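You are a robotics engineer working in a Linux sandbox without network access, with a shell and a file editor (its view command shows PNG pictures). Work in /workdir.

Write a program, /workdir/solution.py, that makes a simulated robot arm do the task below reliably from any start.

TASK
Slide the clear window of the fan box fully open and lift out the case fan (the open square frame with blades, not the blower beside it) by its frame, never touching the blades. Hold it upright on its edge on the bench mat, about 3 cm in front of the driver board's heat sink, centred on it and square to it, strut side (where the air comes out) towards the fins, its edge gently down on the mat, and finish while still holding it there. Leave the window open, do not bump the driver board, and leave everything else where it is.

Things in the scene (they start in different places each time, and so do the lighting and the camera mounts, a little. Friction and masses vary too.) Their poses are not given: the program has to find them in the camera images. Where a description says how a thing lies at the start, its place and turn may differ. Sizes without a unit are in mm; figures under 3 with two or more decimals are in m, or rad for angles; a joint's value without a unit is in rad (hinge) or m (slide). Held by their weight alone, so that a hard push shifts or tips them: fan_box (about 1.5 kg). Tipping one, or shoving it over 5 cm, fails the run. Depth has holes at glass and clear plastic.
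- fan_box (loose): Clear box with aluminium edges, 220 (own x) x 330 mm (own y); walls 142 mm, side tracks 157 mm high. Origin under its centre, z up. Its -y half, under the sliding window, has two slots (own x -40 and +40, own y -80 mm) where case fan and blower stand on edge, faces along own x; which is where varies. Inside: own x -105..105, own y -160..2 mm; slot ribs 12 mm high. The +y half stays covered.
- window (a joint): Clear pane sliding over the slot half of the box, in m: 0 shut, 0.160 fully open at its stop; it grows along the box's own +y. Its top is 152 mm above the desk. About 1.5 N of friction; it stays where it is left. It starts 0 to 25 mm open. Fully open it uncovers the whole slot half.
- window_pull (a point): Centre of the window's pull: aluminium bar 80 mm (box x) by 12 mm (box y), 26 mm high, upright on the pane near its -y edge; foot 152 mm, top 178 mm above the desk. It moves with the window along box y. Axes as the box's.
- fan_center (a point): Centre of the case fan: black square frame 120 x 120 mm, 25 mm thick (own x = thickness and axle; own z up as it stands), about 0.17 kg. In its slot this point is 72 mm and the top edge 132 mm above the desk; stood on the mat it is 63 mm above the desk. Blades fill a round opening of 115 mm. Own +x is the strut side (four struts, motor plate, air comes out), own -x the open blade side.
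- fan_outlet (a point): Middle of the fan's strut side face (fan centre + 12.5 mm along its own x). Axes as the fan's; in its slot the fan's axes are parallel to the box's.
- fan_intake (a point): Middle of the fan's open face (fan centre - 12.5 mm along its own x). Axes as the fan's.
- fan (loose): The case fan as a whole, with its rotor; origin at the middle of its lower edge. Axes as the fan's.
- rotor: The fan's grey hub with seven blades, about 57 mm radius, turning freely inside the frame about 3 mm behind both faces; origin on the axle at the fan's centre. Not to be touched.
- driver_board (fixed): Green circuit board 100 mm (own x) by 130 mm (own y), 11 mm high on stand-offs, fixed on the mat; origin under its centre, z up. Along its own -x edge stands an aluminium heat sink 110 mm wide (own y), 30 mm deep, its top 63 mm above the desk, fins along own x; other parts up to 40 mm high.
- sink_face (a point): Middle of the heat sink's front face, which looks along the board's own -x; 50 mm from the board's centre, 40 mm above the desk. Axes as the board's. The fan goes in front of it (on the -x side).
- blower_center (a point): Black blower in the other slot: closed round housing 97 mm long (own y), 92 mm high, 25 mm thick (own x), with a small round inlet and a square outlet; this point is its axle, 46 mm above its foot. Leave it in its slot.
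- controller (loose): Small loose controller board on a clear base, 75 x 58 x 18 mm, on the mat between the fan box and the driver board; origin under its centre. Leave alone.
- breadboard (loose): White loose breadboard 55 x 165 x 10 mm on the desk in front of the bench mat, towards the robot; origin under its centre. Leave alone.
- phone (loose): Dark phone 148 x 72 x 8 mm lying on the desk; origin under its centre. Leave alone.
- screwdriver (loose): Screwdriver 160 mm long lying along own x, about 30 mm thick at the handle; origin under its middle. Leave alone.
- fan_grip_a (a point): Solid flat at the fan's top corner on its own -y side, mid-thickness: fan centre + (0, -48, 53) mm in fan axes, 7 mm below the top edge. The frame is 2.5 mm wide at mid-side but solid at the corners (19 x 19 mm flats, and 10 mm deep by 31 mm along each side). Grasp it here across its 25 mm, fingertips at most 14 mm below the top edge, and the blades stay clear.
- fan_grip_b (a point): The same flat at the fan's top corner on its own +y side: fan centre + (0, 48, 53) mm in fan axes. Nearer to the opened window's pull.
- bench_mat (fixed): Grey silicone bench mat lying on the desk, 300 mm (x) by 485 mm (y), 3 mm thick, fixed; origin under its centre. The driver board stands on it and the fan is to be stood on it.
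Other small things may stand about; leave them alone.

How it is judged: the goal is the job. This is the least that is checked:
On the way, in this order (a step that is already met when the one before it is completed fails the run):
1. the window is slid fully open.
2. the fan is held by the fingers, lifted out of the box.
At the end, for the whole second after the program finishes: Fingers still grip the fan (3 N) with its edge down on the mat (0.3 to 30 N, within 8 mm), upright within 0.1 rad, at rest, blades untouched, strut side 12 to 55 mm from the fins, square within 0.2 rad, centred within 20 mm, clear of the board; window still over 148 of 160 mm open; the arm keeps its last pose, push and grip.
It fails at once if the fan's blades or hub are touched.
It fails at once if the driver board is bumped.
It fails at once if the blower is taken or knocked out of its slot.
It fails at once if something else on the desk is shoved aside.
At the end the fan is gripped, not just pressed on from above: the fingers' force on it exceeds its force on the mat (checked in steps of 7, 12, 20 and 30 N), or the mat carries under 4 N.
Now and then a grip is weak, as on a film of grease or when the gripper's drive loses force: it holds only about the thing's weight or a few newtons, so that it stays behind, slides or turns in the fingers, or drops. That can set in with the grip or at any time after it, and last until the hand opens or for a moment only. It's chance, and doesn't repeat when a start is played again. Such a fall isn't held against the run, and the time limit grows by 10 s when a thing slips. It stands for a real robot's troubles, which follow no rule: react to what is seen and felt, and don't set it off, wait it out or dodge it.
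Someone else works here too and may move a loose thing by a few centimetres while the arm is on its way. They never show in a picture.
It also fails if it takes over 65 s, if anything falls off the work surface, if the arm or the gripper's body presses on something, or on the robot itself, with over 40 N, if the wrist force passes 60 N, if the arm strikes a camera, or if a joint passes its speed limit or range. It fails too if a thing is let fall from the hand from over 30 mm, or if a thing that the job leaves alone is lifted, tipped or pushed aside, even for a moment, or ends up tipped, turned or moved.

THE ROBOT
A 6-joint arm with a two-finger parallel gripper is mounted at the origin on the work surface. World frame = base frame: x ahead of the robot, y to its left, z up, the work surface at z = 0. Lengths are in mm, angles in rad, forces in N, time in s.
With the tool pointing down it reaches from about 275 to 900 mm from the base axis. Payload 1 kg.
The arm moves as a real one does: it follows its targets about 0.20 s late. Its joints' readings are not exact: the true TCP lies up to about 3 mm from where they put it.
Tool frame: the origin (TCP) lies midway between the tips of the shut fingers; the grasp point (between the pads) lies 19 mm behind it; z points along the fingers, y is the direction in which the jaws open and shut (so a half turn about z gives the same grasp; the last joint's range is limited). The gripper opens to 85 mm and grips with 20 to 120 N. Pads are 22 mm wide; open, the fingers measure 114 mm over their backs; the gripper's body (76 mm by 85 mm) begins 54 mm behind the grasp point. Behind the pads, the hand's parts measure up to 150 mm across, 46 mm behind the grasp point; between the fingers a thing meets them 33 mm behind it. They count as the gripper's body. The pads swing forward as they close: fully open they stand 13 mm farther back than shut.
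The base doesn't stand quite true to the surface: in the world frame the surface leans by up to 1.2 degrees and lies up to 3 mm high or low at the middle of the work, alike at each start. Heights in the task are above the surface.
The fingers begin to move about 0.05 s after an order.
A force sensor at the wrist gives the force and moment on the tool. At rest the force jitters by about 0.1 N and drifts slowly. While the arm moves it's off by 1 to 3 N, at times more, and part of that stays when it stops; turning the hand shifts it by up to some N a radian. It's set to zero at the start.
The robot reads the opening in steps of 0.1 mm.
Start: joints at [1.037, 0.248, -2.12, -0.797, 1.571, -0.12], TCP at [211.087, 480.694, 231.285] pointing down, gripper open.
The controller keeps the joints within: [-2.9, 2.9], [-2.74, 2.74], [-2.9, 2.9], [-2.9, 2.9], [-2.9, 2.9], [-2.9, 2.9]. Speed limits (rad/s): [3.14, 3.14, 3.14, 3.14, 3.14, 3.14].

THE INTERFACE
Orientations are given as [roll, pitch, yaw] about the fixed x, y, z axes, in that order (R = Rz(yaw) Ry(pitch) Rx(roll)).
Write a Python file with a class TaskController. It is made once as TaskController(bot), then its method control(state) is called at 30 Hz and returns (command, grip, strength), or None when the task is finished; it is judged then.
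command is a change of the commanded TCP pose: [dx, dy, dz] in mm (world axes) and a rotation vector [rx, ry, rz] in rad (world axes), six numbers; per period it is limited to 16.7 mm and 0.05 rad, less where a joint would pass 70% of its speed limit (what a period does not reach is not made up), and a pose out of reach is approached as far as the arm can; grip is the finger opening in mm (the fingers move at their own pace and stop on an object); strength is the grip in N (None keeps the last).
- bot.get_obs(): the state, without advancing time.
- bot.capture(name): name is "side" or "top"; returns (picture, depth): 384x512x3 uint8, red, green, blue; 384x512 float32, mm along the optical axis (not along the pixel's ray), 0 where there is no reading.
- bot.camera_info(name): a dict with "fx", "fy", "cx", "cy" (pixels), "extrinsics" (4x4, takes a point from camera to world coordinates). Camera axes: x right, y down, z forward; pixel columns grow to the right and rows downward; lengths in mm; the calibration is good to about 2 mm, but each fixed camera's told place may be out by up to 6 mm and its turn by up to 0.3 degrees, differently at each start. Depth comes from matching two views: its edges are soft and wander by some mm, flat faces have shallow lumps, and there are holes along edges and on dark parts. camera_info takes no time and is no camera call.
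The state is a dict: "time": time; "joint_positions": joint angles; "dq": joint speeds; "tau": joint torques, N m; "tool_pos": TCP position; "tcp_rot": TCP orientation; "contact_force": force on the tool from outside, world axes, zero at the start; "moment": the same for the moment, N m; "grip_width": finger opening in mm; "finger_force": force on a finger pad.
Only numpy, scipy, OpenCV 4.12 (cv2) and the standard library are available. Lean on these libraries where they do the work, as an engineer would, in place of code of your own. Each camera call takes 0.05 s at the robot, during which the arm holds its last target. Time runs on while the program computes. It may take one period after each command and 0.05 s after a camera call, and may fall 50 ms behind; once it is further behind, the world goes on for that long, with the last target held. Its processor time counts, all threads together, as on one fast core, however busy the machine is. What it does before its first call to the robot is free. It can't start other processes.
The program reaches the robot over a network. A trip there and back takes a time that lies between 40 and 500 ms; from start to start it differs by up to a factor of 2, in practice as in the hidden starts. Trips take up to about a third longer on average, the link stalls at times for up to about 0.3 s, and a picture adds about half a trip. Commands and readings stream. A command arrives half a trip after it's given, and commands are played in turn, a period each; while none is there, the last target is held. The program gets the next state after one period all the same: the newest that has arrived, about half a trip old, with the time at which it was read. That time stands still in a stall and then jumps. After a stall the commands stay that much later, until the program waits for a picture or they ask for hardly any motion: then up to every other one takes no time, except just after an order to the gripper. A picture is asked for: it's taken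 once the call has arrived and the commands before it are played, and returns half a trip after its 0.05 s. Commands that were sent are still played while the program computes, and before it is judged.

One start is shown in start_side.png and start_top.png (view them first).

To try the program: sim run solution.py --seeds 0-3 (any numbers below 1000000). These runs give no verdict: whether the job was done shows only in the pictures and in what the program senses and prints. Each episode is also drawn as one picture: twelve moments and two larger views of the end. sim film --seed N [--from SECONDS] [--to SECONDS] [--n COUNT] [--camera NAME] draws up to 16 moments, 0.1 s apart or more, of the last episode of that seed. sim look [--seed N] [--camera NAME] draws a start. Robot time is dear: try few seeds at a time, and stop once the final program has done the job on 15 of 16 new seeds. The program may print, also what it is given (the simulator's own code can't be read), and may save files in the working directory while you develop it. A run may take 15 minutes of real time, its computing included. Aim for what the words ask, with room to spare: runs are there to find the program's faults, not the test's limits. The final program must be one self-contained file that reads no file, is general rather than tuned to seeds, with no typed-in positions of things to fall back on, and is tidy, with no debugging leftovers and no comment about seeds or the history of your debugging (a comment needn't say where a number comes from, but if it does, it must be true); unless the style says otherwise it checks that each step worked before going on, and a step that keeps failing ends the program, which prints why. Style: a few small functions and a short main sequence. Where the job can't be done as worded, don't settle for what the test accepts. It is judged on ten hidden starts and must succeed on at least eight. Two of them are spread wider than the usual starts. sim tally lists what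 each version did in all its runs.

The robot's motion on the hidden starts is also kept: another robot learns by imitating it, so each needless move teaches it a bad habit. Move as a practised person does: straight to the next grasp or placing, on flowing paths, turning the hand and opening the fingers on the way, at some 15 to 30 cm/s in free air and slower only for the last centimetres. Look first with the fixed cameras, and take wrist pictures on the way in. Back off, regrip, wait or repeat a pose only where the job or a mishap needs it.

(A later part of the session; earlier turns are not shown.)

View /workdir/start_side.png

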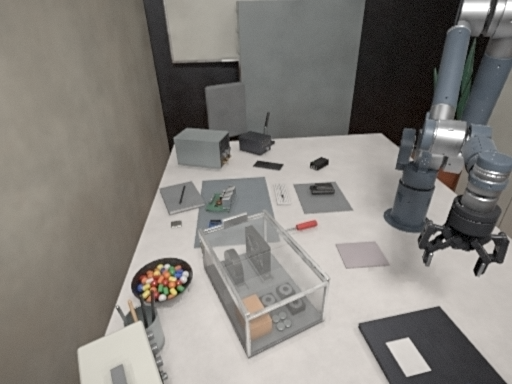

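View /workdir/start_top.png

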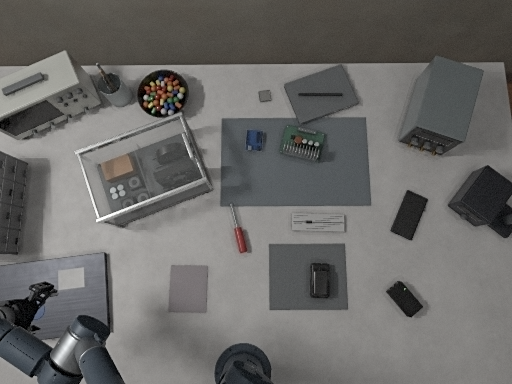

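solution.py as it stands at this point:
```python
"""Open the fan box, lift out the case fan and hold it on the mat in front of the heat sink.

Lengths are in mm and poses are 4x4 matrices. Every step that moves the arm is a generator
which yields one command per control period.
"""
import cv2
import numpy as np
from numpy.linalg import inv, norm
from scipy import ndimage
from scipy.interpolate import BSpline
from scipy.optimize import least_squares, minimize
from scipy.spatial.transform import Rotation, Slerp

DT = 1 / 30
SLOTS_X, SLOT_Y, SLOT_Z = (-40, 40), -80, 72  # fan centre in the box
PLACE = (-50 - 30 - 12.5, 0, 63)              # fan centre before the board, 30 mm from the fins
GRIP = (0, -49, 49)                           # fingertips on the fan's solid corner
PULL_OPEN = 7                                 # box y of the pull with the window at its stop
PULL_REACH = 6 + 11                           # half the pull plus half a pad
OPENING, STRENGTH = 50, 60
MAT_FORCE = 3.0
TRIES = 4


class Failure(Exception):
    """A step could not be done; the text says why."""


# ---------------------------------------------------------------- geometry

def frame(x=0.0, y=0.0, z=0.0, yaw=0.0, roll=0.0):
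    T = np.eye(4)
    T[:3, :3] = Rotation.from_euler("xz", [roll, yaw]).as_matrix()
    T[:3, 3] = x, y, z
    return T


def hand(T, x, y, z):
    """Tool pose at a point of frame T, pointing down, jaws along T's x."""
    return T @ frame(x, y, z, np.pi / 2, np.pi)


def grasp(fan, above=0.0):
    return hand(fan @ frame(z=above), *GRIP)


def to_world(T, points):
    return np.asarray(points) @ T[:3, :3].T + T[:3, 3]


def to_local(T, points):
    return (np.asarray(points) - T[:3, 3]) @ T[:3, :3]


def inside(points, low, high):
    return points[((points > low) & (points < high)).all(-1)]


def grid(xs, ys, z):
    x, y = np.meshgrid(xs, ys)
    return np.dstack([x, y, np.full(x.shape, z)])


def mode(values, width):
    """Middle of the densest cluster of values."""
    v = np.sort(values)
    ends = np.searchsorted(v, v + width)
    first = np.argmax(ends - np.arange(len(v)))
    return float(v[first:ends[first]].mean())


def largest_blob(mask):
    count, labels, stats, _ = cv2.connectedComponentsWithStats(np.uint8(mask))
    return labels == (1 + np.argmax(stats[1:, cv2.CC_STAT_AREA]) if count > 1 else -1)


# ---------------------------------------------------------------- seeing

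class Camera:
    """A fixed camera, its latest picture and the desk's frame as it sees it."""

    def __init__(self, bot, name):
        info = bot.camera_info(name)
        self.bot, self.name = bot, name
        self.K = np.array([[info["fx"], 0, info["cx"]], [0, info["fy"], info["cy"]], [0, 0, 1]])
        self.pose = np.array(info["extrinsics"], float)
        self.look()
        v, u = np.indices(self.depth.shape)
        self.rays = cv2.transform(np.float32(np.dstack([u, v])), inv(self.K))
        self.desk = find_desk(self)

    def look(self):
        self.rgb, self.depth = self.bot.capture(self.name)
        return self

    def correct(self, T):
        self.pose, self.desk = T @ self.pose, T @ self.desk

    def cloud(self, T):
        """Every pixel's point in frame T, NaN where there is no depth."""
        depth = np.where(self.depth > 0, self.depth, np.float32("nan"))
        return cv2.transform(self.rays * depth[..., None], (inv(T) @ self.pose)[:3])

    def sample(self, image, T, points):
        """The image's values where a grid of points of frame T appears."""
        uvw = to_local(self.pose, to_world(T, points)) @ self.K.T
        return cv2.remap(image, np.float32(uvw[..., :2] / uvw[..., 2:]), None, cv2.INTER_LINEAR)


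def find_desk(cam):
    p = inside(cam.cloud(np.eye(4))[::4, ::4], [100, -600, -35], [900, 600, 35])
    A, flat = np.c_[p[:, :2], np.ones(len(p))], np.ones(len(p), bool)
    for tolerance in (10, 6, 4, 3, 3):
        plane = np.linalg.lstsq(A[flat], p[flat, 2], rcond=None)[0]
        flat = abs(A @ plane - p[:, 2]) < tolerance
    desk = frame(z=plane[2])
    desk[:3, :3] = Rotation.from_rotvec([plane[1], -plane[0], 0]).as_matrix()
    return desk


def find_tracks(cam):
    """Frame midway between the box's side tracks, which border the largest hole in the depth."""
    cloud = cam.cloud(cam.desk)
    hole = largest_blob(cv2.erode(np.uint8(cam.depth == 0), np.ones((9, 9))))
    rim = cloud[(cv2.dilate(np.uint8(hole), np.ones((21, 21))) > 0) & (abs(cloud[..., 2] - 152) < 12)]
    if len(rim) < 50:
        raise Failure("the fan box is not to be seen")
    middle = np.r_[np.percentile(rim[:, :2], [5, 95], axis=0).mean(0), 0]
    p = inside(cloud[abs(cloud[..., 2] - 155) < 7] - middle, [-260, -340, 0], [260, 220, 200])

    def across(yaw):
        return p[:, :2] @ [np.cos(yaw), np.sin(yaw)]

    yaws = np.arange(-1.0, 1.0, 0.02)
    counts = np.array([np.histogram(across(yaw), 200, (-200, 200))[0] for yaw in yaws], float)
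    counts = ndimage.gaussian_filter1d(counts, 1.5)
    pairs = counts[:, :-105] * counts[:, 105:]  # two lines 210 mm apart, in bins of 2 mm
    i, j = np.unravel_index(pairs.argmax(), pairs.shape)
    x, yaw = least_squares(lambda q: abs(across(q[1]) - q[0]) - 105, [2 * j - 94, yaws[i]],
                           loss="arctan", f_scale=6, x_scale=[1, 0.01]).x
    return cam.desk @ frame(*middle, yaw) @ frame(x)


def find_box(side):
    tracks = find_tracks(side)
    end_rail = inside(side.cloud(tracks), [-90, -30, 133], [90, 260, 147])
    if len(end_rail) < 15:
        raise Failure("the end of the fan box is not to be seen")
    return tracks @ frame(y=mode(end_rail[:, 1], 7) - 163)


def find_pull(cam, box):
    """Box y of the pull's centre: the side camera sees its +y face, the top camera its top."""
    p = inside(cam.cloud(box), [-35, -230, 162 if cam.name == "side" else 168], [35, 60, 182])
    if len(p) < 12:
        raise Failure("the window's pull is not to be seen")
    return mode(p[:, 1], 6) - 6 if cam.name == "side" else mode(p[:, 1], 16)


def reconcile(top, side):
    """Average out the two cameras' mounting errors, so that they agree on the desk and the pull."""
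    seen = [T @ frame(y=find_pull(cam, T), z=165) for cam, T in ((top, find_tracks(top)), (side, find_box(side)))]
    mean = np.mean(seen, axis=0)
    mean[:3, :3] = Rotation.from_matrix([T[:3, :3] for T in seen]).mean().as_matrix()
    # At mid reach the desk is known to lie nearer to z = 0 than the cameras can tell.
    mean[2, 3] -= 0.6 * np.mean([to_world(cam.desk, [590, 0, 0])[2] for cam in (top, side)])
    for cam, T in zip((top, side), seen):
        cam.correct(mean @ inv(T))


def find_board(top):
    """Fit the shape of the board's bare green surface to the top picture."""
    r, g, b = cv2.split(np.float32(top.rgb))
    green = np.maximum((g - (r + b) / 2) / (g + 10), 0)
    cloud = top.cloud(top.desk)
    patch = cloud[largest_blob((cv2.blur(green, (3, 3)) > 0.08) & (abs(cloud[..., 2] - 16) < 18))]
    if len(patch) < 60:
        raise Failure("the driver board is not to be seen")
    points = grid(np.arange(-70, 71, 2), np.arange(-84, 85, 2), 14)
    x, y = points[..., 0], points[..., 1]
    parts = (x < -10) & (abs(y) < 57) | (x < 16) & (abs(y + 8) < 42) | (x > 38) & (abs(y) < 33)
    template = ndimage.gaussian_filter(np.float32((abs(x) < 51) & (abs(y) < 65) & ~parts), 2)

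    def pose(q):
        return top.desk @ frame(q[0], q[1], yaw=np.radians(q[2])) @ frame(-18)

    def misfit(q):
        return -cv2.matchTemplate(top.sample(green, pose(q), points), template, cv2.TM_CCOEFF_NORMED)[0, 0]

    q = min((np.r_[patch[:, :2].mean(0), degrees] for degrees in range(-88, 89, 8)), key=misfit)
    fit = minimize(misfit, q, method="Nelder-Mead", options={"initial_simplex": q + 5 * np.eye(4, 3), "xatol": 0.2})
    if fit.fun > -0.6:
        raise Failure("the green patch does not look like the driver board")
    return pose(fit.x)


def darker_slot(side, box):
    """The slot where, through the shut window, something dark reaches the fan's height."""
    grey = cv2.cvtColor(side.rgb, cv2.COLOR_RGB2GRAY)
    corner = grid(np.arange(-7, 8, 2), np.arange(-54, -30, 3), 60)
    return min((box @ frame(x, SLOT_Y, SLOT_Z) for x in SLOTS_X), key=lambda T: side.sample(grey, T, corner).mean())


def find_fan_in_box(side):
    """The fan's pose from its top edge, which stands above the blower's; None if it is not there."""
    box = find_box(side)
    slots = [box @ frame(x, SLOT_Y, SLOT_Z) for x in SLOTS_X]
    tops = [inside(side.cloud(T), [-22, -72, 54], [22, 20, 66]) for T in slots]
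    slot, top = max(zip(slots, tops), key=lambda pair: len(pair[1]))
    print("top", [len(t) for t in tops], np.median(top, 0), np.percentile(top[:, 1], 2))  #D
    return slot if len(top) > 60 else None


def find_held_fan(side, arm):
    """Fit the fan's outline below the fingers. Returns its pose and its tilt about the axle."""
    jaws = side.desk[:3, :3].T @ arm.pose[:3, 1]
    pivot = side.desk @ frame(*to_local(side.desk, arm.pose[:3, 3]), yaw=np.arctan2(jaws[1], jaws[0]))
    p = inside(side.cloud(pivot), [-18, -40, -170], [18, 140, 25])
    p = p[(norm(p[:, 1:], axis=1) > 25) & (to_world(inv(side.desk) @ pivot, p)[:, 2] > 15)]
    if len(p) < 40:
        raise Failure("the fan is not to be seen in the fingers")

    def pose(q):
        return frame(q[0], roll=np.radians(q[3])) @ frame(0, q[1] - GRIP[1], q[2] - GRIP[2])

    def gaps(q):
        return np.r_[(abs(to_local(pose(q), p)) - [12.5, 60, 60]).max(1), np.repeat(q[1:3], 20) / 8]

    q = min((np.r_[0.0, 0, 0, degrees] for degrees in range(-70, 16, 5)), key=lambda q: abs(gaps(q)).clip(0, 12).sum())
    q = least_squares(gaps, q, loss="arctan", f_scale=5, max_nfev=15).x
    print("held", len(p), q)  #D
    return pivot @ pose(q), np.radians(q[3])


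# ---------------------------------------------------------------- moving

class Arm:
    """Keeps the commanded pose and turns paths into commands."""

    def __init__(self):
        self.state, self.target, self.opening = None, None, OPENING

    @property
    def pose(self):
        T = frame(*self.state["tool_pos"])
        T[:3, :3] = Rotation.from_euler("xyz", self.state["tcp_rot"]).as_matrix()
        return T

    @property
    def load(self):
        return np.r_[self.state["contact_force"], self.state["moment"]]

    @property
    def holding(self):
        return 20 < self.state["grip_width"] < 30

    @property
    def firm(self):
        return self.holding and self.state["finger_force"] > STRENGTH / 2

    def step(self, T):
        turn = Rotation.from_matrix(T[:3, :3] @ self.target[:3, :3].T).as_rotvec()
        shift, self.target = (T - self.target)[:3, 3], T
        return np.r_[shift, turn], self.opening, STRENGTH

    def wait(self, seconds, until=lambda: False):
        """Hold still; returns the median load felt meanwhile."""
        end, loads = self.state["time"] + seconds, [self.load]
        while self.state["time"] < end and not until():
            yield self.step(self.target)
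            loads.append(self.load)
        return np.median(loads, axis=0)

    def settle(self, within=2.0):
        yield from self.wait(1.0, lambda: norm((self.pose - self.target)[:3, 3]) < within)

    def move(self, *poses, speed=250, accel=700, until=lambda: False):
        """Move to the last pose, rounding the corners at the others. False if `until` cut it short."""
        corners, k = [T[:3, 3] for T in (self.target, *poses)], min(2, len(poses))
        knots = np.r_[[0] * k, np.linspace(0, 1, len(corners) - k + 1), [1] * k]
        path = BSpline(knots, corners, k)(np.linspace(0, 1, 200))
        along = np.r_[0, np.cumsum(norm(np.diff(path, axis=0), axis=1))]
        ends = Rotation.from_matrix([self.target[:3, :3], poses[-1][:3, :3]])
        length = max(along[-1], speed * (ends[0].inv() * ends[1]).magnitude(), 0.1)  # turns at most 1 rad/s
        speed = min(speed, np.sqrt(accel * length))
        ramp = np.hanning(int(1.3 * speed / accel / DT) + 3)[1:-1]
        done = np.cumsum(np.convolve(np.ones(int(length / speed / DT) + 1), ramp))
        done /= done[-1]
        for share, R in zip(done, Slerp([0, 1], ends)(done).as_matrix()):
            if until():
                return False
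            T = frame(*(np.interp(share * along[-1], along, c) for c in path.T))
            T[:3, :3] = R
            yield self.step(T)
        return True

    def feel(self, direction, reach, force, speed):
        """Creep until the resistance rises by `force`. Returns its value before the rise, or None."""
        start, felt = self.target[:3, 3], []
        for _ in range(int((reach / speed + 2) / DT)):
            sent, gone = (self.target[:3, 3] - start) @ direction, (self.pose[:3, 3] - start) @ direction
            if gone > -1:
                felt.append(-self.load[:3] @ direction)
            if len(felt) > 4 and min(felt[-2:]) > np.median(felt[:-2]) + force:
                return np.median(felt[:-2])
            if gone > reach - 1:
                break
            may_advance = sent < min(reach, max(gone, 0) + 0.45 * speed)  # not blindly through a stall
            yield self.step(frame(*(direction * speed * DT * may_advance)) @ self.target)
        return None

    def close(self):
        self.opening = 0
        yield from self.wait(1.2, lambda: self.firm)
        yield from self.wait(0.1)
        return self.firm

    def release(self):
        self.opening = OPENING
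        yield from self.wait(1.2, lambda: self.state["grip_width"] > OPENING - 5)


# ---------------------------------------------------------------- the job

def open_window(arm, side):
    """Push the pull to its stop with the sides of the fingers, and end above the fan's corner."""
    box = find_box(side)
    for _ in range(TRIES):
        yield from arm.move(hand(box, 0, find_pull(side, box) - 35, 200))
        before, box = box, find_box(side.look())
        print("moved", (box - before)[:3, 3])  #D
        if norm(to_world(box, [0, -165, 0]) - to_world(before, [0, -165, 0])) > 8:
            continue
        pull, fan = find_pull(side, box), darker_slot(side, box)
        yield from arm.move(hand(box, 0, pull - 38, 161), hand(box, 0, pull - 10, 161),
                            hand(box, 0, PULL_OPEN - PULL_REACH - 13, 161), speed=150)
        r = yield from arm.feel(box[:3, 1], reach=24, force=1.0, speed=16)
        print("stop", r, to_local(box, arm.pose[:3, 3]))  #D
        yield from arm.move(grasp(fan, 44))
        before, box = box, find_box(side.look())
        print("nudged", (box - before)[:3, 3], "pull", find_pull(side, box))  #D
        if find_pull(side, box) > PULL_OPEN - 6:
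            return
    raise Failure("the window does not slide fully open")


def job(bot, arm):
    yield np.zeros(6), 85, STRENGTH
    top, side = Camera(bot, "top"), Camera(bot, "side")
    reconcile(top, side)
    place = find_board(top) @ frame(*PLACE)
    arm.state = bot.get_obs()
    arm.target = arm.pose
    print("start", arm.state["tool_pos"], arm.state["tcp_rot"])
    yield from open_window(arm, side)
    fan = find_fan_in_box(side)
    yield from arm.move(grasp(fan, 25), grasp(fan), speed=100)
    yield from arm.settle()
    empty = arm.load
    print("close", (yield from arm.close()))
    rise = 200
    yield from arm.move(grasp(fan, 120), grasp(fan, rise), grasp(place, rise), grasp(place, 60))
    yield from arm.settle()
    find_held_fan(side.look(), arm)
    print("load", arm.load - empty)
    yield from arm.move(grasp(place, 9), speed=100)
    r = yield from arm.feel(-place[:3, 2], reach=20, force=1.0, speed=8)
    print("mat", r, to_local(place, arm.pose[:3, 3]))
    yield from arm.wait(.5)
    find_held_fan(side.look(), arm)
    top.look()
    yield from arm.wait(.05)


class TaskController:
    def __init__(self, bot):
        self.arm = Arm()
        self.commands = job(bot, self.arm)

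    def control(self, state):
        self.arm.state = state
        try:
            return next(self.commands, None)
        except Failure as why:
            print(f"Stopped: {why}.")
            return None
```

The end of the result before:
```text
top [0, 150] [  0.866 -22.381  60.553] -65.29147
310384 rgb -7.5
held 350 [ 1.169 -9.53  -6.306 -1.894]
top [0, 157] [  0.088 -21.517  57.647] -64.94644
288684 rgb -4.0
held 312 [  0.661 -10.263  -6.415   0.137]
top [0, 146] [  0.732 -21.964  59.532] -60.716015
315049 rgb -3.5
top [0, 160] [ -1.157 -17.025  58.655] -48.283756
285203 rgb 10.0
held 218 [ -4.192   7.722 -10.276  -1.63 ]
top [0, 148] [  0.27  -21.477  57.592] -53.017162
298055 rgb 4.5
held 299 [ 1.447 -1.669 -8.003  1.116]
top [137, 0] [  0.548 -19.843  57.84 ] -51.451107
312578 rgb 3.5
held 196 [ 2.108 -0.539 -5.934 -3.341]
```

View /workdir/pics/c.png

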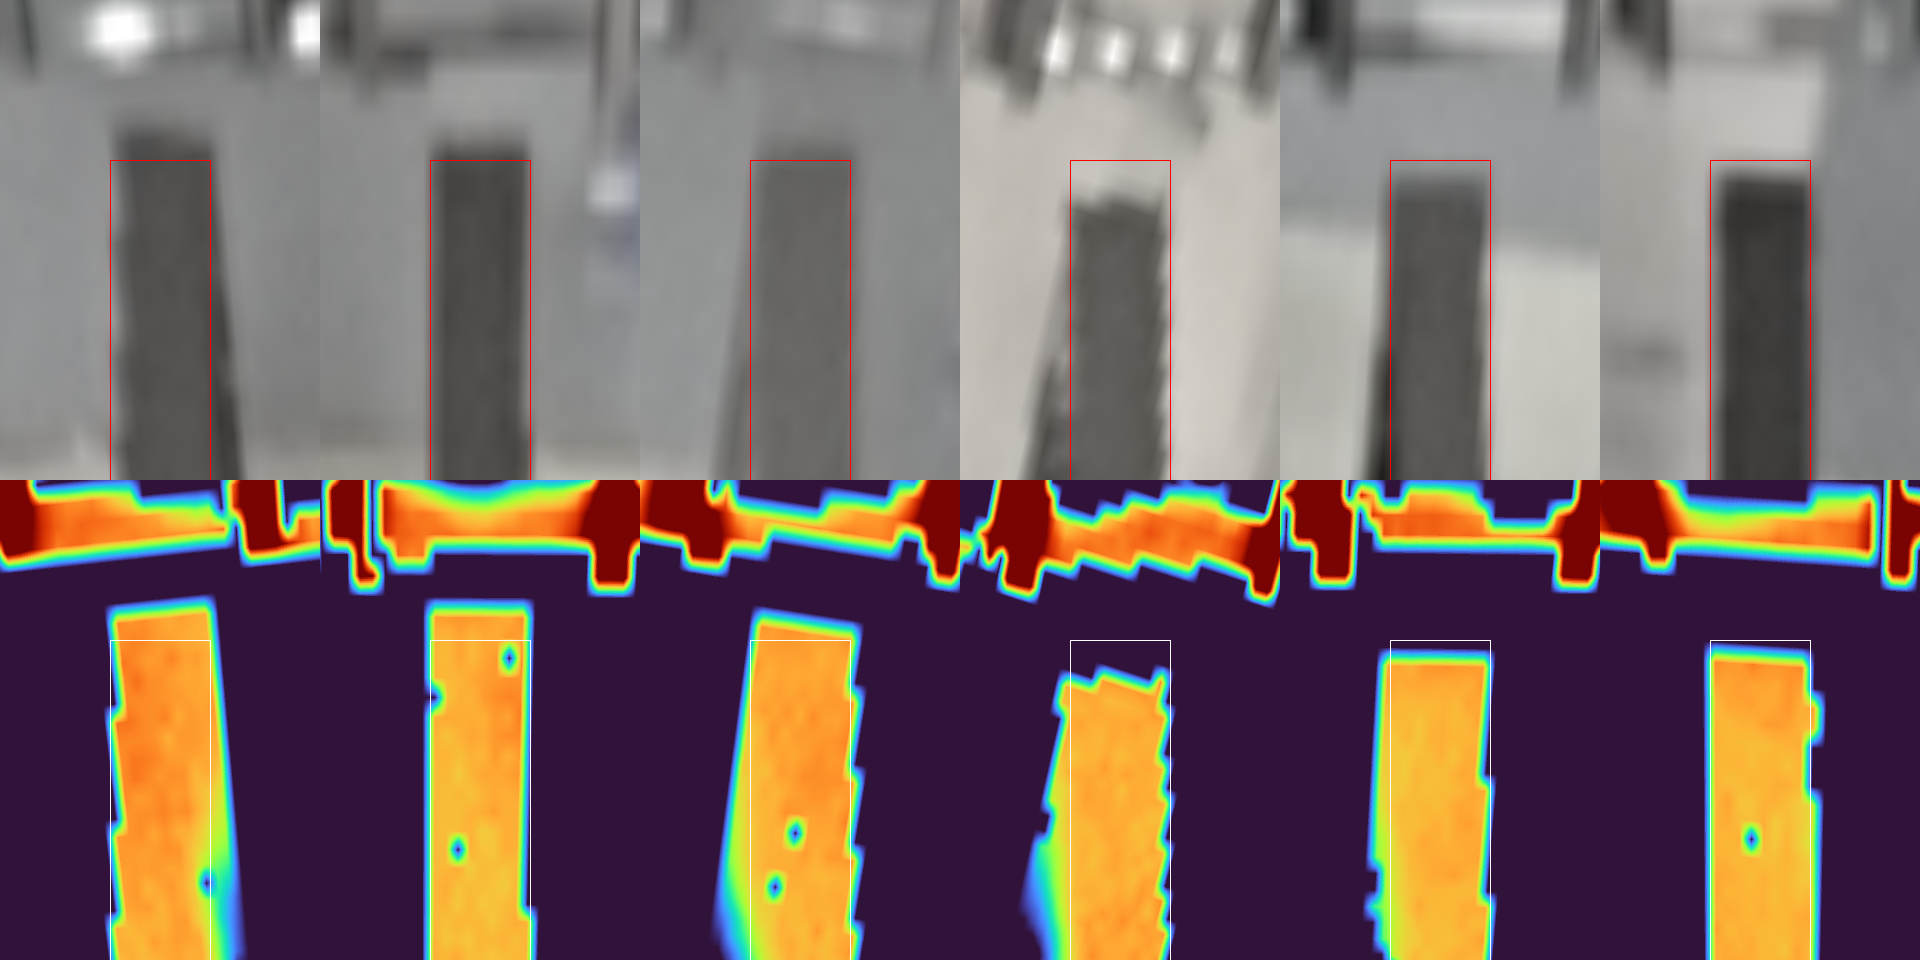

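```bash
cd /workdir; python3 - <<'E'
s=open('solution.py').read()
def sub(a,b,new):
    global s
    i=s.index(a);j=s.index(b,i);s=s[:i]+new+s[j:]
def rep(a,b):
    global s
    assert a in s,a
    s=s.replace(a,b)
rep('OPENING, STRENGTH = 50, 60\nMAT_FORCE = 3.0\n','OPENING = 50\nSTRENGTH, LIGHT_STRENGTH, MAT_FORCE = 60, 20, 3.0  # N\n')
rep('def to_world(','''def tool_pose(state):
    T = frame(*state["tool_pos"])
    T[:3, :3] = Rotation.from_euler("xyz", state["tcp_rot"]).as_matrix()
    return T


def distance(A, B):
    return norm(A[:3, 3] - B[:3, 3])


def to_world(''')
rep('''self.bot.capture(self.name)
''','''self.bot.capture(self.name)
        self.tool = tool_pose(self.bot.get_obs())
''')
rep("its latest picture and the desk's frame as it sees it","the desk's frame as it sees it, and its latest picture with the tool's pose")
sub('def find_fan_in_box','# ---------------------------------------------------------------- moving','''def find_fan_in_box(side, box):
    """The fan's pose from its top edge, which stands above the blower's; None if it is in neither slot."""
    slots = [box @ frame(x, SLOT_Y, SLOT_Z) for x in SLOTS_X]
    tops = [inside(side.cloud(T), [-16, -76, 53], [16, 20, 65]) for T in slots]
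    slot, top = max(zip(slots, tops), key=lambda pair: len(pair[1]))
    if len(top) < 60:
        return None
    ys = np.percentile(top[:, 1], 3) + np.arange(-10, 6, 0.5)
    grey = side.sample(side.rgb, slot, grid(np.arange(-8, 9, 2), ys, 60)).mean((1, 2))
    corner = ys[ndimage.gaussian_filter1d(grey, 4, order=1).argmin()]
    print("top", [len(t) for t in tops], np.median(top, 0), np.percentile(top[:, 1], 3), corner)  #D
    return slot @ frame(np.median(top[:, 0]), corner + 60)


def fit_fan(points, pose, guesses, prior):
    """The q for which the fan's faces at pose(q) best match the points; `prior` weights pull q to zero."""
    def gaps(q):
        return np.r_[(abs(to_local(pose(q), points)) - [12.5, 60, 60]).max(1), np.repeat(q * prior, 20)]

    best = min(np.array(guesses, float), key=lambda q: abs(gaps(q)).clip(0, 12).sum())
    return least_squares(gaps, best, loss="arctan", f_scale=5, max_nfev=15).x


def jaw_frame(cam):
    """Level frame at the fingertips with x along the jaws: the axes of a fan held upright."""
    T = inv(cam.desk) @ cam.tool
    return cam.desk @ frame(*T[:3, 3], yaw=np.arctan2(T[1, 1], T[0, 1]))


def find_held_fan(side):
    """The fan's pose in the jaw frame. It can turn about the pads, and slide a little."""
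    jaws = jaw_frame(side)
    floor = 12 - to_local(side.desk, jaws[:3, 3])[2]
    p = inside(side.cloud(jaws), [-18, -40, floor], [18, 140, 25])
    p = p[norm(p[:, 1:], axis=1) > 25]
    if len(p) < 40:
        raise Failure("the fan is not to be seen in the fingers")

    def pose(q):
        return frame(q[0], roll=np.radians(q[3])) @ frame(0, q[1] - GRIP[1], q[2] - GRIP[2])

    q = fit_fan(p, pose, [(0, 0, 0, degrees) for degrees in range(-70, 16, 5)], [0, 0.12, 0.25, 0])
    print("held", len(p), q)  #D
    return pose(q)


def find_fan_on_desk(side, box):
    """The pose of the fan standing on its edge near the hand; None if it does not."""
    ground = jaw_frame(side) @ frame(z=-to_local(side.desk, side.tool[:3, 3])[2])
    cloud = side.cloud(ground)
    near = (norm(cloud[..., :2], axis=2) < 220) & (side.cloud(box)[..., 1] < -200)
    top = cloud[largest_blob(near & (abs(cloud[..., 2] - 121) < 8))]
    if len(top) < 30:
        return None
    dx, dy, x, y = cv2.fitLine(top[:, :2], cv2.DIST_HUBER, 0, 0.01, 0.01).ravel()
    guess = ground @ frame(x, y, PLACE[2], -np.arctan(dx / dy))
    p = inside(side.cloud(guess), [-20, -45, -45], [20, 95, 68])
    q = fit_fan(p, lambda q: frame(*q), [(0, shift, 0) for shift in range(-30, 31, 5)], [0, 0, 0.25])
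    print("desk fan", len(top), len(p), x, y, dx / dy, q)  #D
    return guess @ frame(q[0], q[1])


def find_fan(side):
    box = find_box(side)
    for find in (find_fan_in_box, find_fan_on_desk):
        if (fan := find(side, box)) is not None:
            return fan
    raise Failure("the fan stands neither in a slot nor on the desk, so its frame cannot be gripped")


''')
sub('    def __init__(self):\n        self.state, self.target','    @property\n    def holding','''    def __init__(self, state):
        self.state, self.target = state, tool_pose(state)
        self.opening, self.strength = OPENING, STRENGTH

    @property
    def pose(self):
        return tool_pose(self.state)

    @property
    def force(self):
        return np.asarray(self.state["contact_force"])

''')
rep('self.opening, STRENGTH\n','self.opening, self.strength\n')
sub('    def wait(','    def move(','''    def wait(self, seconds, until=lambda: False):
        end = self.state["time"] + seconds
        while self.state["time"] < end:
            yield self.step(self.target)
            if until():
                return

    def sync(self):
        """Take the pose the arm comes to rest at as the commanded one; at the start it sags below it."""
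        yield from self.wait(1.0, lambda: abs(np.asarray(self.state["dq"])).max() < 0.012)
        self.target = self.pose

''')
sub('    def feel(','# ---------------------------------------------------------------- the job','''    def feel(self, direction, reach, speed):
        """Creep until the resistance rises by 1 N. Returns its value before the rise, or None."""
        start, felt = self.target[:3, 3], {}
        for _ in range(int((reach / speed + 2) / DT)):
            sent, gone = (self.target[:3, 3] - start) @ direction, (self.pose[:3, 3] - start) @ direction
            if gone > -2:
                felt[self.state["time"]] = -self.force @ direction
            forces = list(felt.values())
            if len(forces) > 4 and min(forces[-2:]) > np.median(forces[:-2]) + 1:
                yield self.step(frame(*(direction * (gone - sent))) @ self.target)
                return np.median(forces[:-2])
            if gone > reach - 0.5 or -self.force @ direction > 12:
                break
            may_advance = sent < min(reach, max(gone, 0) + 0.45 * speed)  # not blindly through a stall
            yield self.step(frame(*(direction * speed * DT * may_advance)) @ self.target)
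        return None


''')
s=s[:s.index('def open_window')]+'''def open_window(arm, side):
    """Push the pull to its stop with the sides of the fingers, and end above the fan's corner."""
    box = find_box(side)
    for _ in range(TRIES):
        yield from arm.move(hand(box, 0, find_pull(side, box) - 35, 200))
        before, box = box, find_box(side.look())
        pull, fan = find_pull(side, box), darker_slot(side, box)
        yield from arm.sync()
        print("moved", (box - before)[:3, 3])  #D
        if distance(box @ frame(y=pull), before @ frame(y=pull)) > 8:
            continue  # someone has moved the box
        push = [hand(box, 0, y, 161) for y in (pull - 38, pull - 10, max(pull, PULL_OPEN) - PULL_REACH - 13)]
        if (yield from arm.move(*push, speed=150, until=lambda: norm(arm.force) > 15)):
            yield from arm.feel(box[:3, 1], reach=24, speed=16)
            print("stop", to_local(box, arm.pose[:3, 3]))  #D
            yield from arm.move(grasp(fan, 44))
        before = box  #D
        box = find_box(side.look())
        print("nudged", (box - before)[:3, 3], "pull", find_pull(side, box))  #D
        if find_pull(side, box) > PULL_OPEN - 6:
            return
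        yield from arm.move(frame(z=40) @ arm.target)
    raise Failure("the window does not slide fully open")


def grip_corner(arm, fan):
    """Grip the fan's solid corner. True if the grip is firm and as wide as the frame."""
    def blocked():
        return norm(arm.force) > 10

    yield from arm.move(grasp(fan, 28), grasp(fan), speed=100, until=blocked)
    yield from arm.wait(1.0, lambda: distance(arm.pose, arm.target) < 4 or blocked())
    if blocked():
        return False
    arm.opening, arm.strength = 0, STRENGTH
    yield from arm.wait(1.0, lambda: arm.firm)
    yield from arm.wait(0.1)
    print("grip", arm.state["time"], (arm.pose - arm.target)[:3, 3], arm.force, arm.state["finger_force"])  #D
    return arm.firm


def carry(arm, fan, place):
    """Bring the fan above its place. If the grip fails on the way up, put the fan back."""
    in_box = to_local(place, fan[:3, 3])[2] > (SLOT_Z - PLACE[2]) / 2
    rise = 200 if in_box else 85 if distance(fan, place) > 15 else 20

    def lifted():
        return to_local(fan, arm.target[:3, 3])[2] - GRIP[2]

    def failing():
        return not arm.holding or (in_box and not arm.firm and distance(arm.target, grasp(fan)) < 140)

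    path = grasp(fan, 0.6 * rise), grasp(fan, rise), grasp(place, rise), grasp(place, min(rise, 65))
    if (yield from arm.move(*path, until=failing, turn_after=0.75 * rise)):
        return True
    print("SLIP in carry", arm.state["time"], lifted(), arm.state["grip_width"], arm.state["finger_force"])  #D
    if arm.holding:
        yield from arm.move(grasp(fan, min(lifted(), 22)), until=lambda: not arm.holding)
    if arm.holding:
        yield from arm.move(grasp(fan), speed=30, until=lambda: not arm.holding or arm.force[2] > 4)
    return False


def roll_onto_edge(arm, place, held):
    """The fan has turned in the fingers and stands on a corner: lead it down about that corner."""
    tilt = np.arctan2(held[1, 2], held[2, 2])
    x, y, z = to_local(place, arm.target[:3, 3])
    corner = frame(x, y + to_world(held, [0, 60, -60])[1], -60)
    spoke = to_local(corner, [x, y, z])
    arc = [hand(place, *to_world(corner @ frame(roll=a), spoke)) for a in np.linspace(0, tilt - 0.04, 8)[1:]]
    arm.strength = LIGHT_STRENGTH
    yield from arm.move(*arc, speed=50, until=lambda: norm(arm.force) > 25 or not arm.holding)


def rest_on_mat(arm, hanging):
    """Hold the fan's edge on the mat with a steady light force."""
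    steady = 0
    for _ in range(int(4 / DT)):
        excess = arm.force[2] - hanging - MAT_FORCE
        steady = steady + 1 if abs(excess) < 0.7 else 0
        if steady * DT > 0.4 or not arm.firm:
            print("rest", arm.state["time"], excess, arm.firm, hanging)  #D
            return arm.firm
        yield arm.step(frame(z=np.clip(0.01 * excess, -0.1, 0.1)) @ arm.target)
    return False


def set_down(arm, side, place):
    """Lower the fan onto the mat. True if it ends upright at its place, firmly held."""
    held = find_held_fan(side.look())
    _, reach, depth = to_world(held, [0, 60, -60]) + GRIP  # the corner that sinks if the fan turns
    turned = held[1, 2] > 0.1
    slid = 0 if turned else reach - np.clip(reach, 52, 68)
    sunk = max(-60 - depth, 0)
    yield from arm.move(grasp(place @ frame(y=-slid), sunk + 8), speed=120, until=lambda: not arm.holding)
    if not arm.holding:
        return False
    hanging = yield from arm.feel(-place[:3, 2], reach=sunk + 16, speed=9)
    early = to_local(place, arm.pose[:3, 3])[2] - GRIP[2]
    print("mat", arm.state["time"], hanging, "early", early, "sunk", sunk, "slid", slid)  #D
    if turned and early > 8:
        yield from roll_onto_edge(arm, place, held)
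    if hanging is None or early > 5:
        return False
    return (yield from rest_on_mat(arm, hanging))


def let_go(arm):
    """Open the fingers and rise clear of the fan."""
    if not arm.holding:
        yield from arm.move(frame(z=max(165 - arm.target[2, 3], 0)) @ arm.target)
    arm.opening = OPENING
    yield from arm.wait(1.5, lambda: arm.state["grip_width"] > OPENING - 5)
    yield from arm.move(frame(z=max(165 - arm.target[2, 3], 0)) @ arm.target)


def job(bot, arm):
    top, side = Camera(bot, "top"), Camera(bot, "side")
    reconcile(top, side)
    place = find_board(top) @ frame(*PLACE)
    yield from open_window(arm, side)
    for _ in range(TRIES):
        fan = find_fan(side)
        if ((yield from grip_corner(arm, fan)) and (yield from carry(arm, fan, place))
                and (yield from set_down(arm, side, place))):
            print("The fan is held on the mat in front of the heat sink.")
            return
        print("The grip on the fan failed; gripping it afresh.")
        yield from let_go(arm)
        side.look()
    raise Failure("the grip on the fan keeps failing")


class TaskController:
    def __init__(self, bot):
        self.arm = Arm(bot.get_obs())
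        self.commands = job(bot, self.arm)

    def control(self, state):
        self.arm.state = state
        try:
            return next(self.commands, None)
        except Failure as why:
            print(f"Stopped: {why}.")
            return None
'''
rep('''    if not arm.holding:
        yield from arm.move(frame(z=max(165 - arm.target[2, 3], 0)) @ arm.target)
''','')
rep('accel=700, until=lambda: False):\n        """Move to the last pose, rounding the corners at the others. False if `until` cut it short."""',
 'accel=700, turn_after=0.0, until=lambda: False):\n        """Move to the last pose, rounding the corners at the others. False if `until` cut it short.\n\n        The hand keeps its orientation for the first `turn_after` mm of the way.\n        """')
rep('''        for share, R in zip(done, Slerp([0, 1], ends)(done).as_matrix()):''','''        turned = np.interp(done, [turn_after / max(along[-1], 0.1), 1], [0, 1])
        for share, R in zip(done, Slerp([0, 1], ends)(turned).as_matrix()):''')
rep('(pull - 38, pull - 10, max(pull, PULL_OPEN) - PULL_REACH - 13)]','np.minimum([pull - 38, pull - 10, near_stop], near_stop)]')
rep('''    box = find_box(side)
    for _ in range(TRIES):
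        yield from arm.move(hand''','''    box, near_stop = find_box(side), PULL_OPEN - PULL_REACH - 13
    for _ in range(TRIES):
        yield from arm.move(hand''')
open('work.py','w').write(s)
w=open('wrap.txt').read()
w=w.replace("        r=s.c.control(st)\n","""        r=s.c.control(st) if not s.end else None
        if r is None:
            s.end+=1
            if s.end==1: print('END',st['time'],st['contact_force'])
            if s.end==2: s.b.capture('side');s.b.capture('top')
            if s.end<HOLD: r=(np.zeros(6),s.c.arm.opening,None)
            else: print('AFTER',st['time'],st['contact_force'],st['finger_force'])
""").replace("s.c=_TC(_Bot(bot,s.L))","s.end=0;s.b=_Bot(bot,s.L);s.c=_TC(s.b)").replace("_TC=TaskController","_TC=TaskController;HOLD=20")
open('wrap.txt','w').write(w)
E
grep -v '#D' work.py > solution.py; cat work.py wrap.txt > dev.py; sim run dev.py --seeds 14-19
```

```text
seed 14: ran (51.72 s, 0.17 s of it while the program computed)
  peaks (forces smoothed over 0.04 s; joint_speed as a share of its limit): {'wrist_N': 7.41, 'joint_speed': 0.25}
  printed:
    data/r_309565.pkl
    moved [-0.25 -0.1  -0.  ]
    stop [  0.63 -10.87 160.75]
    nudged [ 0.19  3.34 -0.  ] pull 7.398955345153809
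    top [152, 0] [ -1.33 -21.48  58.12] -58.330555 -59.8305549621582
    grip 8.9917 [ 1.38 -0.54  0.73] [0.1  0.01 1.65] 61.1983151442837
    held 404 [ 0.05 -3.71  1.7   2.41]
    mat 14.15 -1.4807480566337465 early 0.11016364827686687 sunk 0 slid 0.0
    The grip on the fan failed; gripping it afresh.
    desk fan 74 275 -4.6887684 62.236538 -0.05251096 [  5.48 -16.88  -1.18]
    grip 20.8917 [ 1.26 -0.94  0.69] [-0.14 -0.07  1.32] 61.42268668860197
    held 397 [ 1.51  0.85 -8.32 -0.27]
    mat 23.9333 -1.49599039947015 early 0.6464333272754885 sunk 8.841127617715017 slid 0.0
    The grip on the fan failed; gripping it afresh.
    desk fan 64 273 -11.004293 67.38534 0.023492202 [  9.12 -19.3   -0.64]
    grip 30.6417 [ 1.2  -0.93  0.64] [ 0.01 -0.17  1.31] 62.699608616530895
    held 410 [-1.79  3.56 -9.81 -1.75]
    mat 34.1333 -1.5415089346380075 early 0.6422585095121818 sunk 13.199160180062322 slid 0.0
    The grip on the fan failed; gripping it afresh.
    desk fan 66 304 -6.215182 64.06027 0.01263896 [  5.71 -11.76  -3.12]
    grip 40.7667 [ 1.25 -0.91  0.75] [ 0.14 -0.06  0.79] 62.46537409722805
    held 358 [-1.44  0.27 -8.46 -1.8 ]
    mat 44.0 -1.5291145907781307 early 0.7156289934853604 sunk 11.824207925318476 slid 0.0
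    The grip on the fan failed; gripping it afresh.
    Stopped: the grip on the fan keeps failing.
    END 48.9667 [ 0.27 -0.51  0.66]
    AFTER 50.2917 [ 0.02  0.08 -0.12] 0.0
seed 15: ran (37.82 s, 0.17 s of it while the program computed)
  peaks (forces smoothed over 0.04 s; joint_speed as a share of its limit): {'wrist_N': 5.7, 'joint_speed': 0.23}
  printed:
    data/r_285729.pkl
    moved [ 0.09 -0.21  0.  ]
    stop [  0.94 -12.06 160.93]
    nudged [-0.26  3.   -0.  ] pull 6.820757865905762
    top [0, 142] [ -0.11 -25.21  59.53] -57.007553 -59.50755310058594
    grip 8.725 [ 1.39 -0.62  0.91] [-0.1  -0.04  1.23] 61.446790031623095
    held 229 [ 0.58 -2.47  3.78 -0.58]
    mat 14.1917 -1.448585745627202 early 0.8169558690966596 sunk 0 slid 0.0
    The grip on the fan failed; gripping it afresh.
    desk fan 52 216 -4.089151 57.098454 -0.02405316 [  5.35 -11.81  -3.84]
    grip 20.75 [ 1.18 -0.94  0.78] [-0.48  0.1   1.65] 61.521911022718996
    held 270 [-1.16  1.08 -6.2  -2.5 ]
    mat 23.9417 -1.311458371090268 early 0.7153536564834724 sunk 10.88864945482078 slid 0.0
    The grip on the fan failed; gripping it afresh.
    desk fan 58 207 -5.927811 66.35429 0.0025436494 [  3.51 -18.39  -1.85]
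    grip 30.4083 [ 1.21 -0.89  0.8 ] [-0.47  0.07  1.63] 62.05141894519329
    held 261 [ -3.29   0.29 -11.55   0.33]
    mat 33.5083 -1.222741798760172 early 0.7898709671550463 sunk 10.919810481984413 slid 0.0
    rest 35.4083 -0.5417999644151914 True -1.222741798760172
    The fan is held on the mat in front of the heat sink.
    END 35.4083 [ 0.3  -0.07  1.24]
    AFTER 36.4167 [-0.24  0.32 -0.26] 61.847777366638184
seed 16: ran (45.86 s, 0.2 s of it while the program computed)
  peaks (forces smoothed over 0.04 s; joint_speed as a share of its limit): {'wrist_N': 8.21, 'joint_speed': 0.26}
  printed:
    data/r_289261.pkl
    moved [0.27 0.1  0.  ]
    stop [  1.23  -3.65 160.83]
    nudged [0.45 2.02 0.  ] pull 8.290776252746582
    top [0, 172] [  1.53 -28.19  57.46] -63.63466 -66.13465881347656
    grip 8.3667 [ 1.48 -0.45  0.77] [-1.13 -0.89  3.63] 61.13804411608726
    held 196 [-6.58 -0.13  0.35 -0.67]
    mat 13.85 -1.9677400424964941 early -0.4021199156865265 sunk 0.9231055550006317 slid 0.0
    The grip on the fan failed; gripping it afresh.
    desk fan 54 212 -5.2094507 62.19883 -0.008598853 [ -2.14 -13.21  -3.38]
    grip 20.3 [ 1.66 -0.93  1.03] [0.05 0.39 3.3 ] 62.975975159788504
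    held 242 [-3.35  1.08 -7.3  -1.55]
    mat 23.2417 -1.9245289899162723 early 0.9899016335092128 sunk 10.241514076794047 slid 0.0
    The grip on the fan failed; gripping it afresh.
    desk fan 50 194 -1.1237248 64.517265 0.013759722 [  0.91 -15.18  -2.94]
    grip 29.675 [ 1.57 -1.04  1.04] [-0.21  0.43  3.24] 62.92688012123108
    held 214 [ -0.93   0.76 -11.    -1.18]
    mat 32.9333 -1.8211103495248209 early 0.9612704170427762 sunk 13.24309049907717 slid 0.0
    The grip on the fan failed; gripping it afresh.
    desk fan 52 193 -0.5568806 61.383736 0.05701971 [ -3.47 -12.28  -3.17]
    grip 39.5417 [ 1.82 -1.05  1.25] [-0.01  0.05  3.31] 62.726079369849685
    held 216 [-0.24  0.77 -7.02 -3.94]
    mat 42.5417 -1.9534724378565773 early 5.913814278837471 sunk 14.287283393512922 slid 0.0
    The grip on the fan failed; gripping it afresh.
    Stopped: the grip on the fan keeps failing.
    END 43.4083 [-0.3  -0.44  0.55]
    AFTER 44.4917 [ 0.29  0.15 -0.02] 0.0
seed 17: ran (48.79 s, 0.24 s of it while the program computed)
  peaks (forces smoothed over 0.04 s; joint_speed as a share of its limit): {'wrist_N': 10.55, 'joint_speed': 0.24}
  printed:
    data/r_316518.pkl
    moved [-0.1  -0.31 -0.  ]
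    stop [  0.57 -11.87 160.63]
    nudged [ 0.17  3.4  -0.  ] pull 7.410536766052246
    top [0, 129] [ -0.05 -18.14  60.17] -51.973972 -55.97397232055664
    grip 8.4583 [ 1.29 -0.57  0.78] [-0.66 -0.49  2.79] 61.30436828825623
    held 142 [ 2.66 -2.02  4.29 -1.73]
    mat 13.45 -1.3906096652816404 early 0.3650518295191105 sunk 0 slid 0.0
    The grip on the fan failed; gripping it afresh.
    desk fan 44 141 -0.99862045 58.985683 -0.02493226 [  3.01 -14.25  -3.37]
    grip 19.95 [ 1.14 -0.93  0.71] [-0.59 -0.02  1.69] 62.018901631236076
    held 159 [ 1.43 -0.96 -5.39 -0.42]
    mat 22.575 -1.4315831204886593 early 0.640195082825251 sunk 6.181613093249183 slid 0.0
    The grip on the fan failed; gripping it afresh.
    desk fan 43 169 -4.734377 62.008324 -0.014130416 [ -1.25 -12.18  -1.32]
    grip 29.1167 [ 1.34 -1.01  0.9 ] [-0.19  0.13  2.8 ] 61.27333385869861
    held 163 [-2.05  1.11 -8.16 -0.33]
    mat 31.9833 -1.4018466467673925 early 0.8321232367889877 sunk 8.785111422536374 slid 0.0
    The grip on the fan failed; gripping it afresh.
    desk fan 42 144 -4.9782043 58.48478 -0.012271857 [-0.95 -9.97 -2.44]
    grip 38.475 [ 1.33 -1.01  0.87] [-0.3   0.3   2.85] 61.32401865092106
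    held 183 [-0.9   1.27 -6.49  0.3 ]
    mat 41.1667 -1.3902273219935481 early 0.8281415970319088 sunk 5.910241219746439 slid 0.0
    The grip on the fan failed; gripping it afresh.
    Stopped: the grip on the fan keeps failing.
    END 46.1 [-0.11  0.08  0.41]
    AFTER 47.125 [0.05 0.15 0.14] 0.0
seed 18: ran (47.05 s, 0.19 s of it while the program computed)
  peaks (forces smoothed over 0.04 s; joint_speed as a share of its limit): {'wrist_N': 6.24, 'joint_speed': 0.25}
  printed:
    data/r_298992.pkl
    moved [-0.05 -0.03 -0.  ]
    stop [  1.24 -11.35 160.88]
    nudged [1.46 2.86 0.03] pull 7.018224716186523
    top [150, 0] [  0.66 -19.29  60.65] -55.485558 -59.985557556152344
    grip 8.7667 [ 1.27 -0.9   0.66] [-0.06 -0.4   1.45] 61.79455250501633
    held 161 [ 4.5  -0.8   0.6  -1.34]
    mat 14.0417 -1.4094979098309384 early 2.2736996593796306 sunk 1.8958931791138554 slid 0.0
    The grip on the fan failed; gripping it afresh.
    desk fan 38 165 -1.6911458 64.33436 -0.0073382547 [ -2.34 -17.84  -3.68]
    grip 20.6917 [ 1.2  -1.15  0.8 ] [-0.06 -0.13  1.27] 61.468337770784274
    held 198 [-2.52  6.03 -7.95 -2.45]
    mat 24.0417 -1.4592096191034138 early 0.7659671561064414 sunk 12.752009197792617 slid 0.0
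    The grip on the fan failed; gripping it afresh.
    desk fan 46 166 0.37611103 59.194893 -0.039864615 [  4.01 -10.43  -3.86]
    grip 30.7333 [ 1.37 -1.25  0.88] [-0.08 -0.24  1.79] 61.15370592186082
    held 200 [-0.63  0.63 -6.53 -1.58]
    mat 33.8167 -1.4229666831828147 early 0.8726400864580981 sunk 9.50853658338795 slid 0.0
    The grip on the fan failed; gripping it afresh.
    desk fan 57 184 -6.4706364 66.50874 0.033411007 [ -0.44 -16.5   -1.95]
    grip 40.4667 [ 1.13 -1.09  0.71] [ 0.01 -0.3   1.33] 61.61606296431273
    held 200 [-2.44  2.19 -9.33 -3.06]
    mat 43.4083 -1.4363029432139167 early 7.642573390338981 sunk 15.095641899308902 slid 0.0
    The grip on the fan failed; gripping it afresh.
    Stopped: the grip on the fan keeps failing.
    END 44.3333 [ 0.04 -0.29  0.34]
    AFTER 45.6333 [-0.02 -0.24 -0.01] 0.0
seed 19: ran (43.83 s, 0.22 s of it while the program computed)
  peaks (forces smoothed over 0.04 s; joint_speed as a share of its limit): {'wrist_N': 9.97, 'joint_speed': 0.27}
  printed:
    data/r_311963.pkl
    moved [0.16 0.24 0.  ]
    stop [  1.22 -11.52 160.65]
    nudged [0.64 2.65 0.01] pull 7.086668014526367
    top [0, 183] [  1.13 -22.52  58.58] -59.87516 -63.375160217285156
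    grip 8.0583 [ 1.39 -0.5   0.8 ] [-1.42 -0.62  2.79] 61.272322900331346
    held 243 [ 6.3  -3.09  3.49 -1.31]
    mat 12.4917 -2.002483036867887 early 5.3059451398052815 sunk 0 slid 0.0
    The grip on the fan failed; gripping it afresh.
    desk fan 79 221 3.8936245 52.765717 0.014404891 [  3.04 -10.5   -2.07]
    grip 15.0417 [ 1.6  -1.02  0.86] [-0.88  0.1   3.14] 60.752151199340005
    held 256 [ 8.83 -1.14 -2.26 -1.75]
    mat 17.75 -2.0574584649437164 early 0.832175981293652 sunk 5.499099602048659 slid 0.0
    The grip on the fan failed; gripping it afresh.
    desk fan 62 188 -3.749167 58.475956 -0.052056126 [ -1.96 -11.32  -3.06]
    grip 24.3167 [ 1.57 -0.87  0.8 ] [-0.59  0.32  2.35] 61.01470244018856
    held 253 [-0.62 -0.99 -8.32  1.59]
    mat 26.925 -1.9744037015680678 early 0.7692855980149886 sunk 5.277451364675983 slid 0.0
    The grip on the fan failed; gripping it afresh.
    desk fan 76 212 -1.5527772 61.651867 0.025512224 [  3.89 -12.04  -1.75]
    grip 33.5333 [ 1.58 -0.99  0.83] [-0.48  0.02  2.13] 61.005292741174344
    held 255 [ 3.29  1.34 -7.99 -0.33]
    mat 36.3667 -1.958500777750003 early 0.8360864473841119 sunk 8.622825527884089 slid 0.0
    The grip on the fan failed; gripping it afresh.
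    Stopped: the grip on the fan keeps failing.
    END 41.3083 [-0.24  0.07 -0.01]
    AFTER 42.45 [0.01 0.15 0.  ] 0.0
seed 14 drawn, picture: /workdir/pics/film_22_14.png
seed 15 drawn, picture: /workdir/pics/film_22_15.png
seed 16 drawn, picture: /workdir/pics/film_22_16.png
seed 17 drawn, picture: /workdir/pics/film_22_17.png
seed 18 drawn, picture: /workdir/pics/film_22_18.png
seed 19 drawn, picture: /workdir/pics/film_22_19.png
6 run
```

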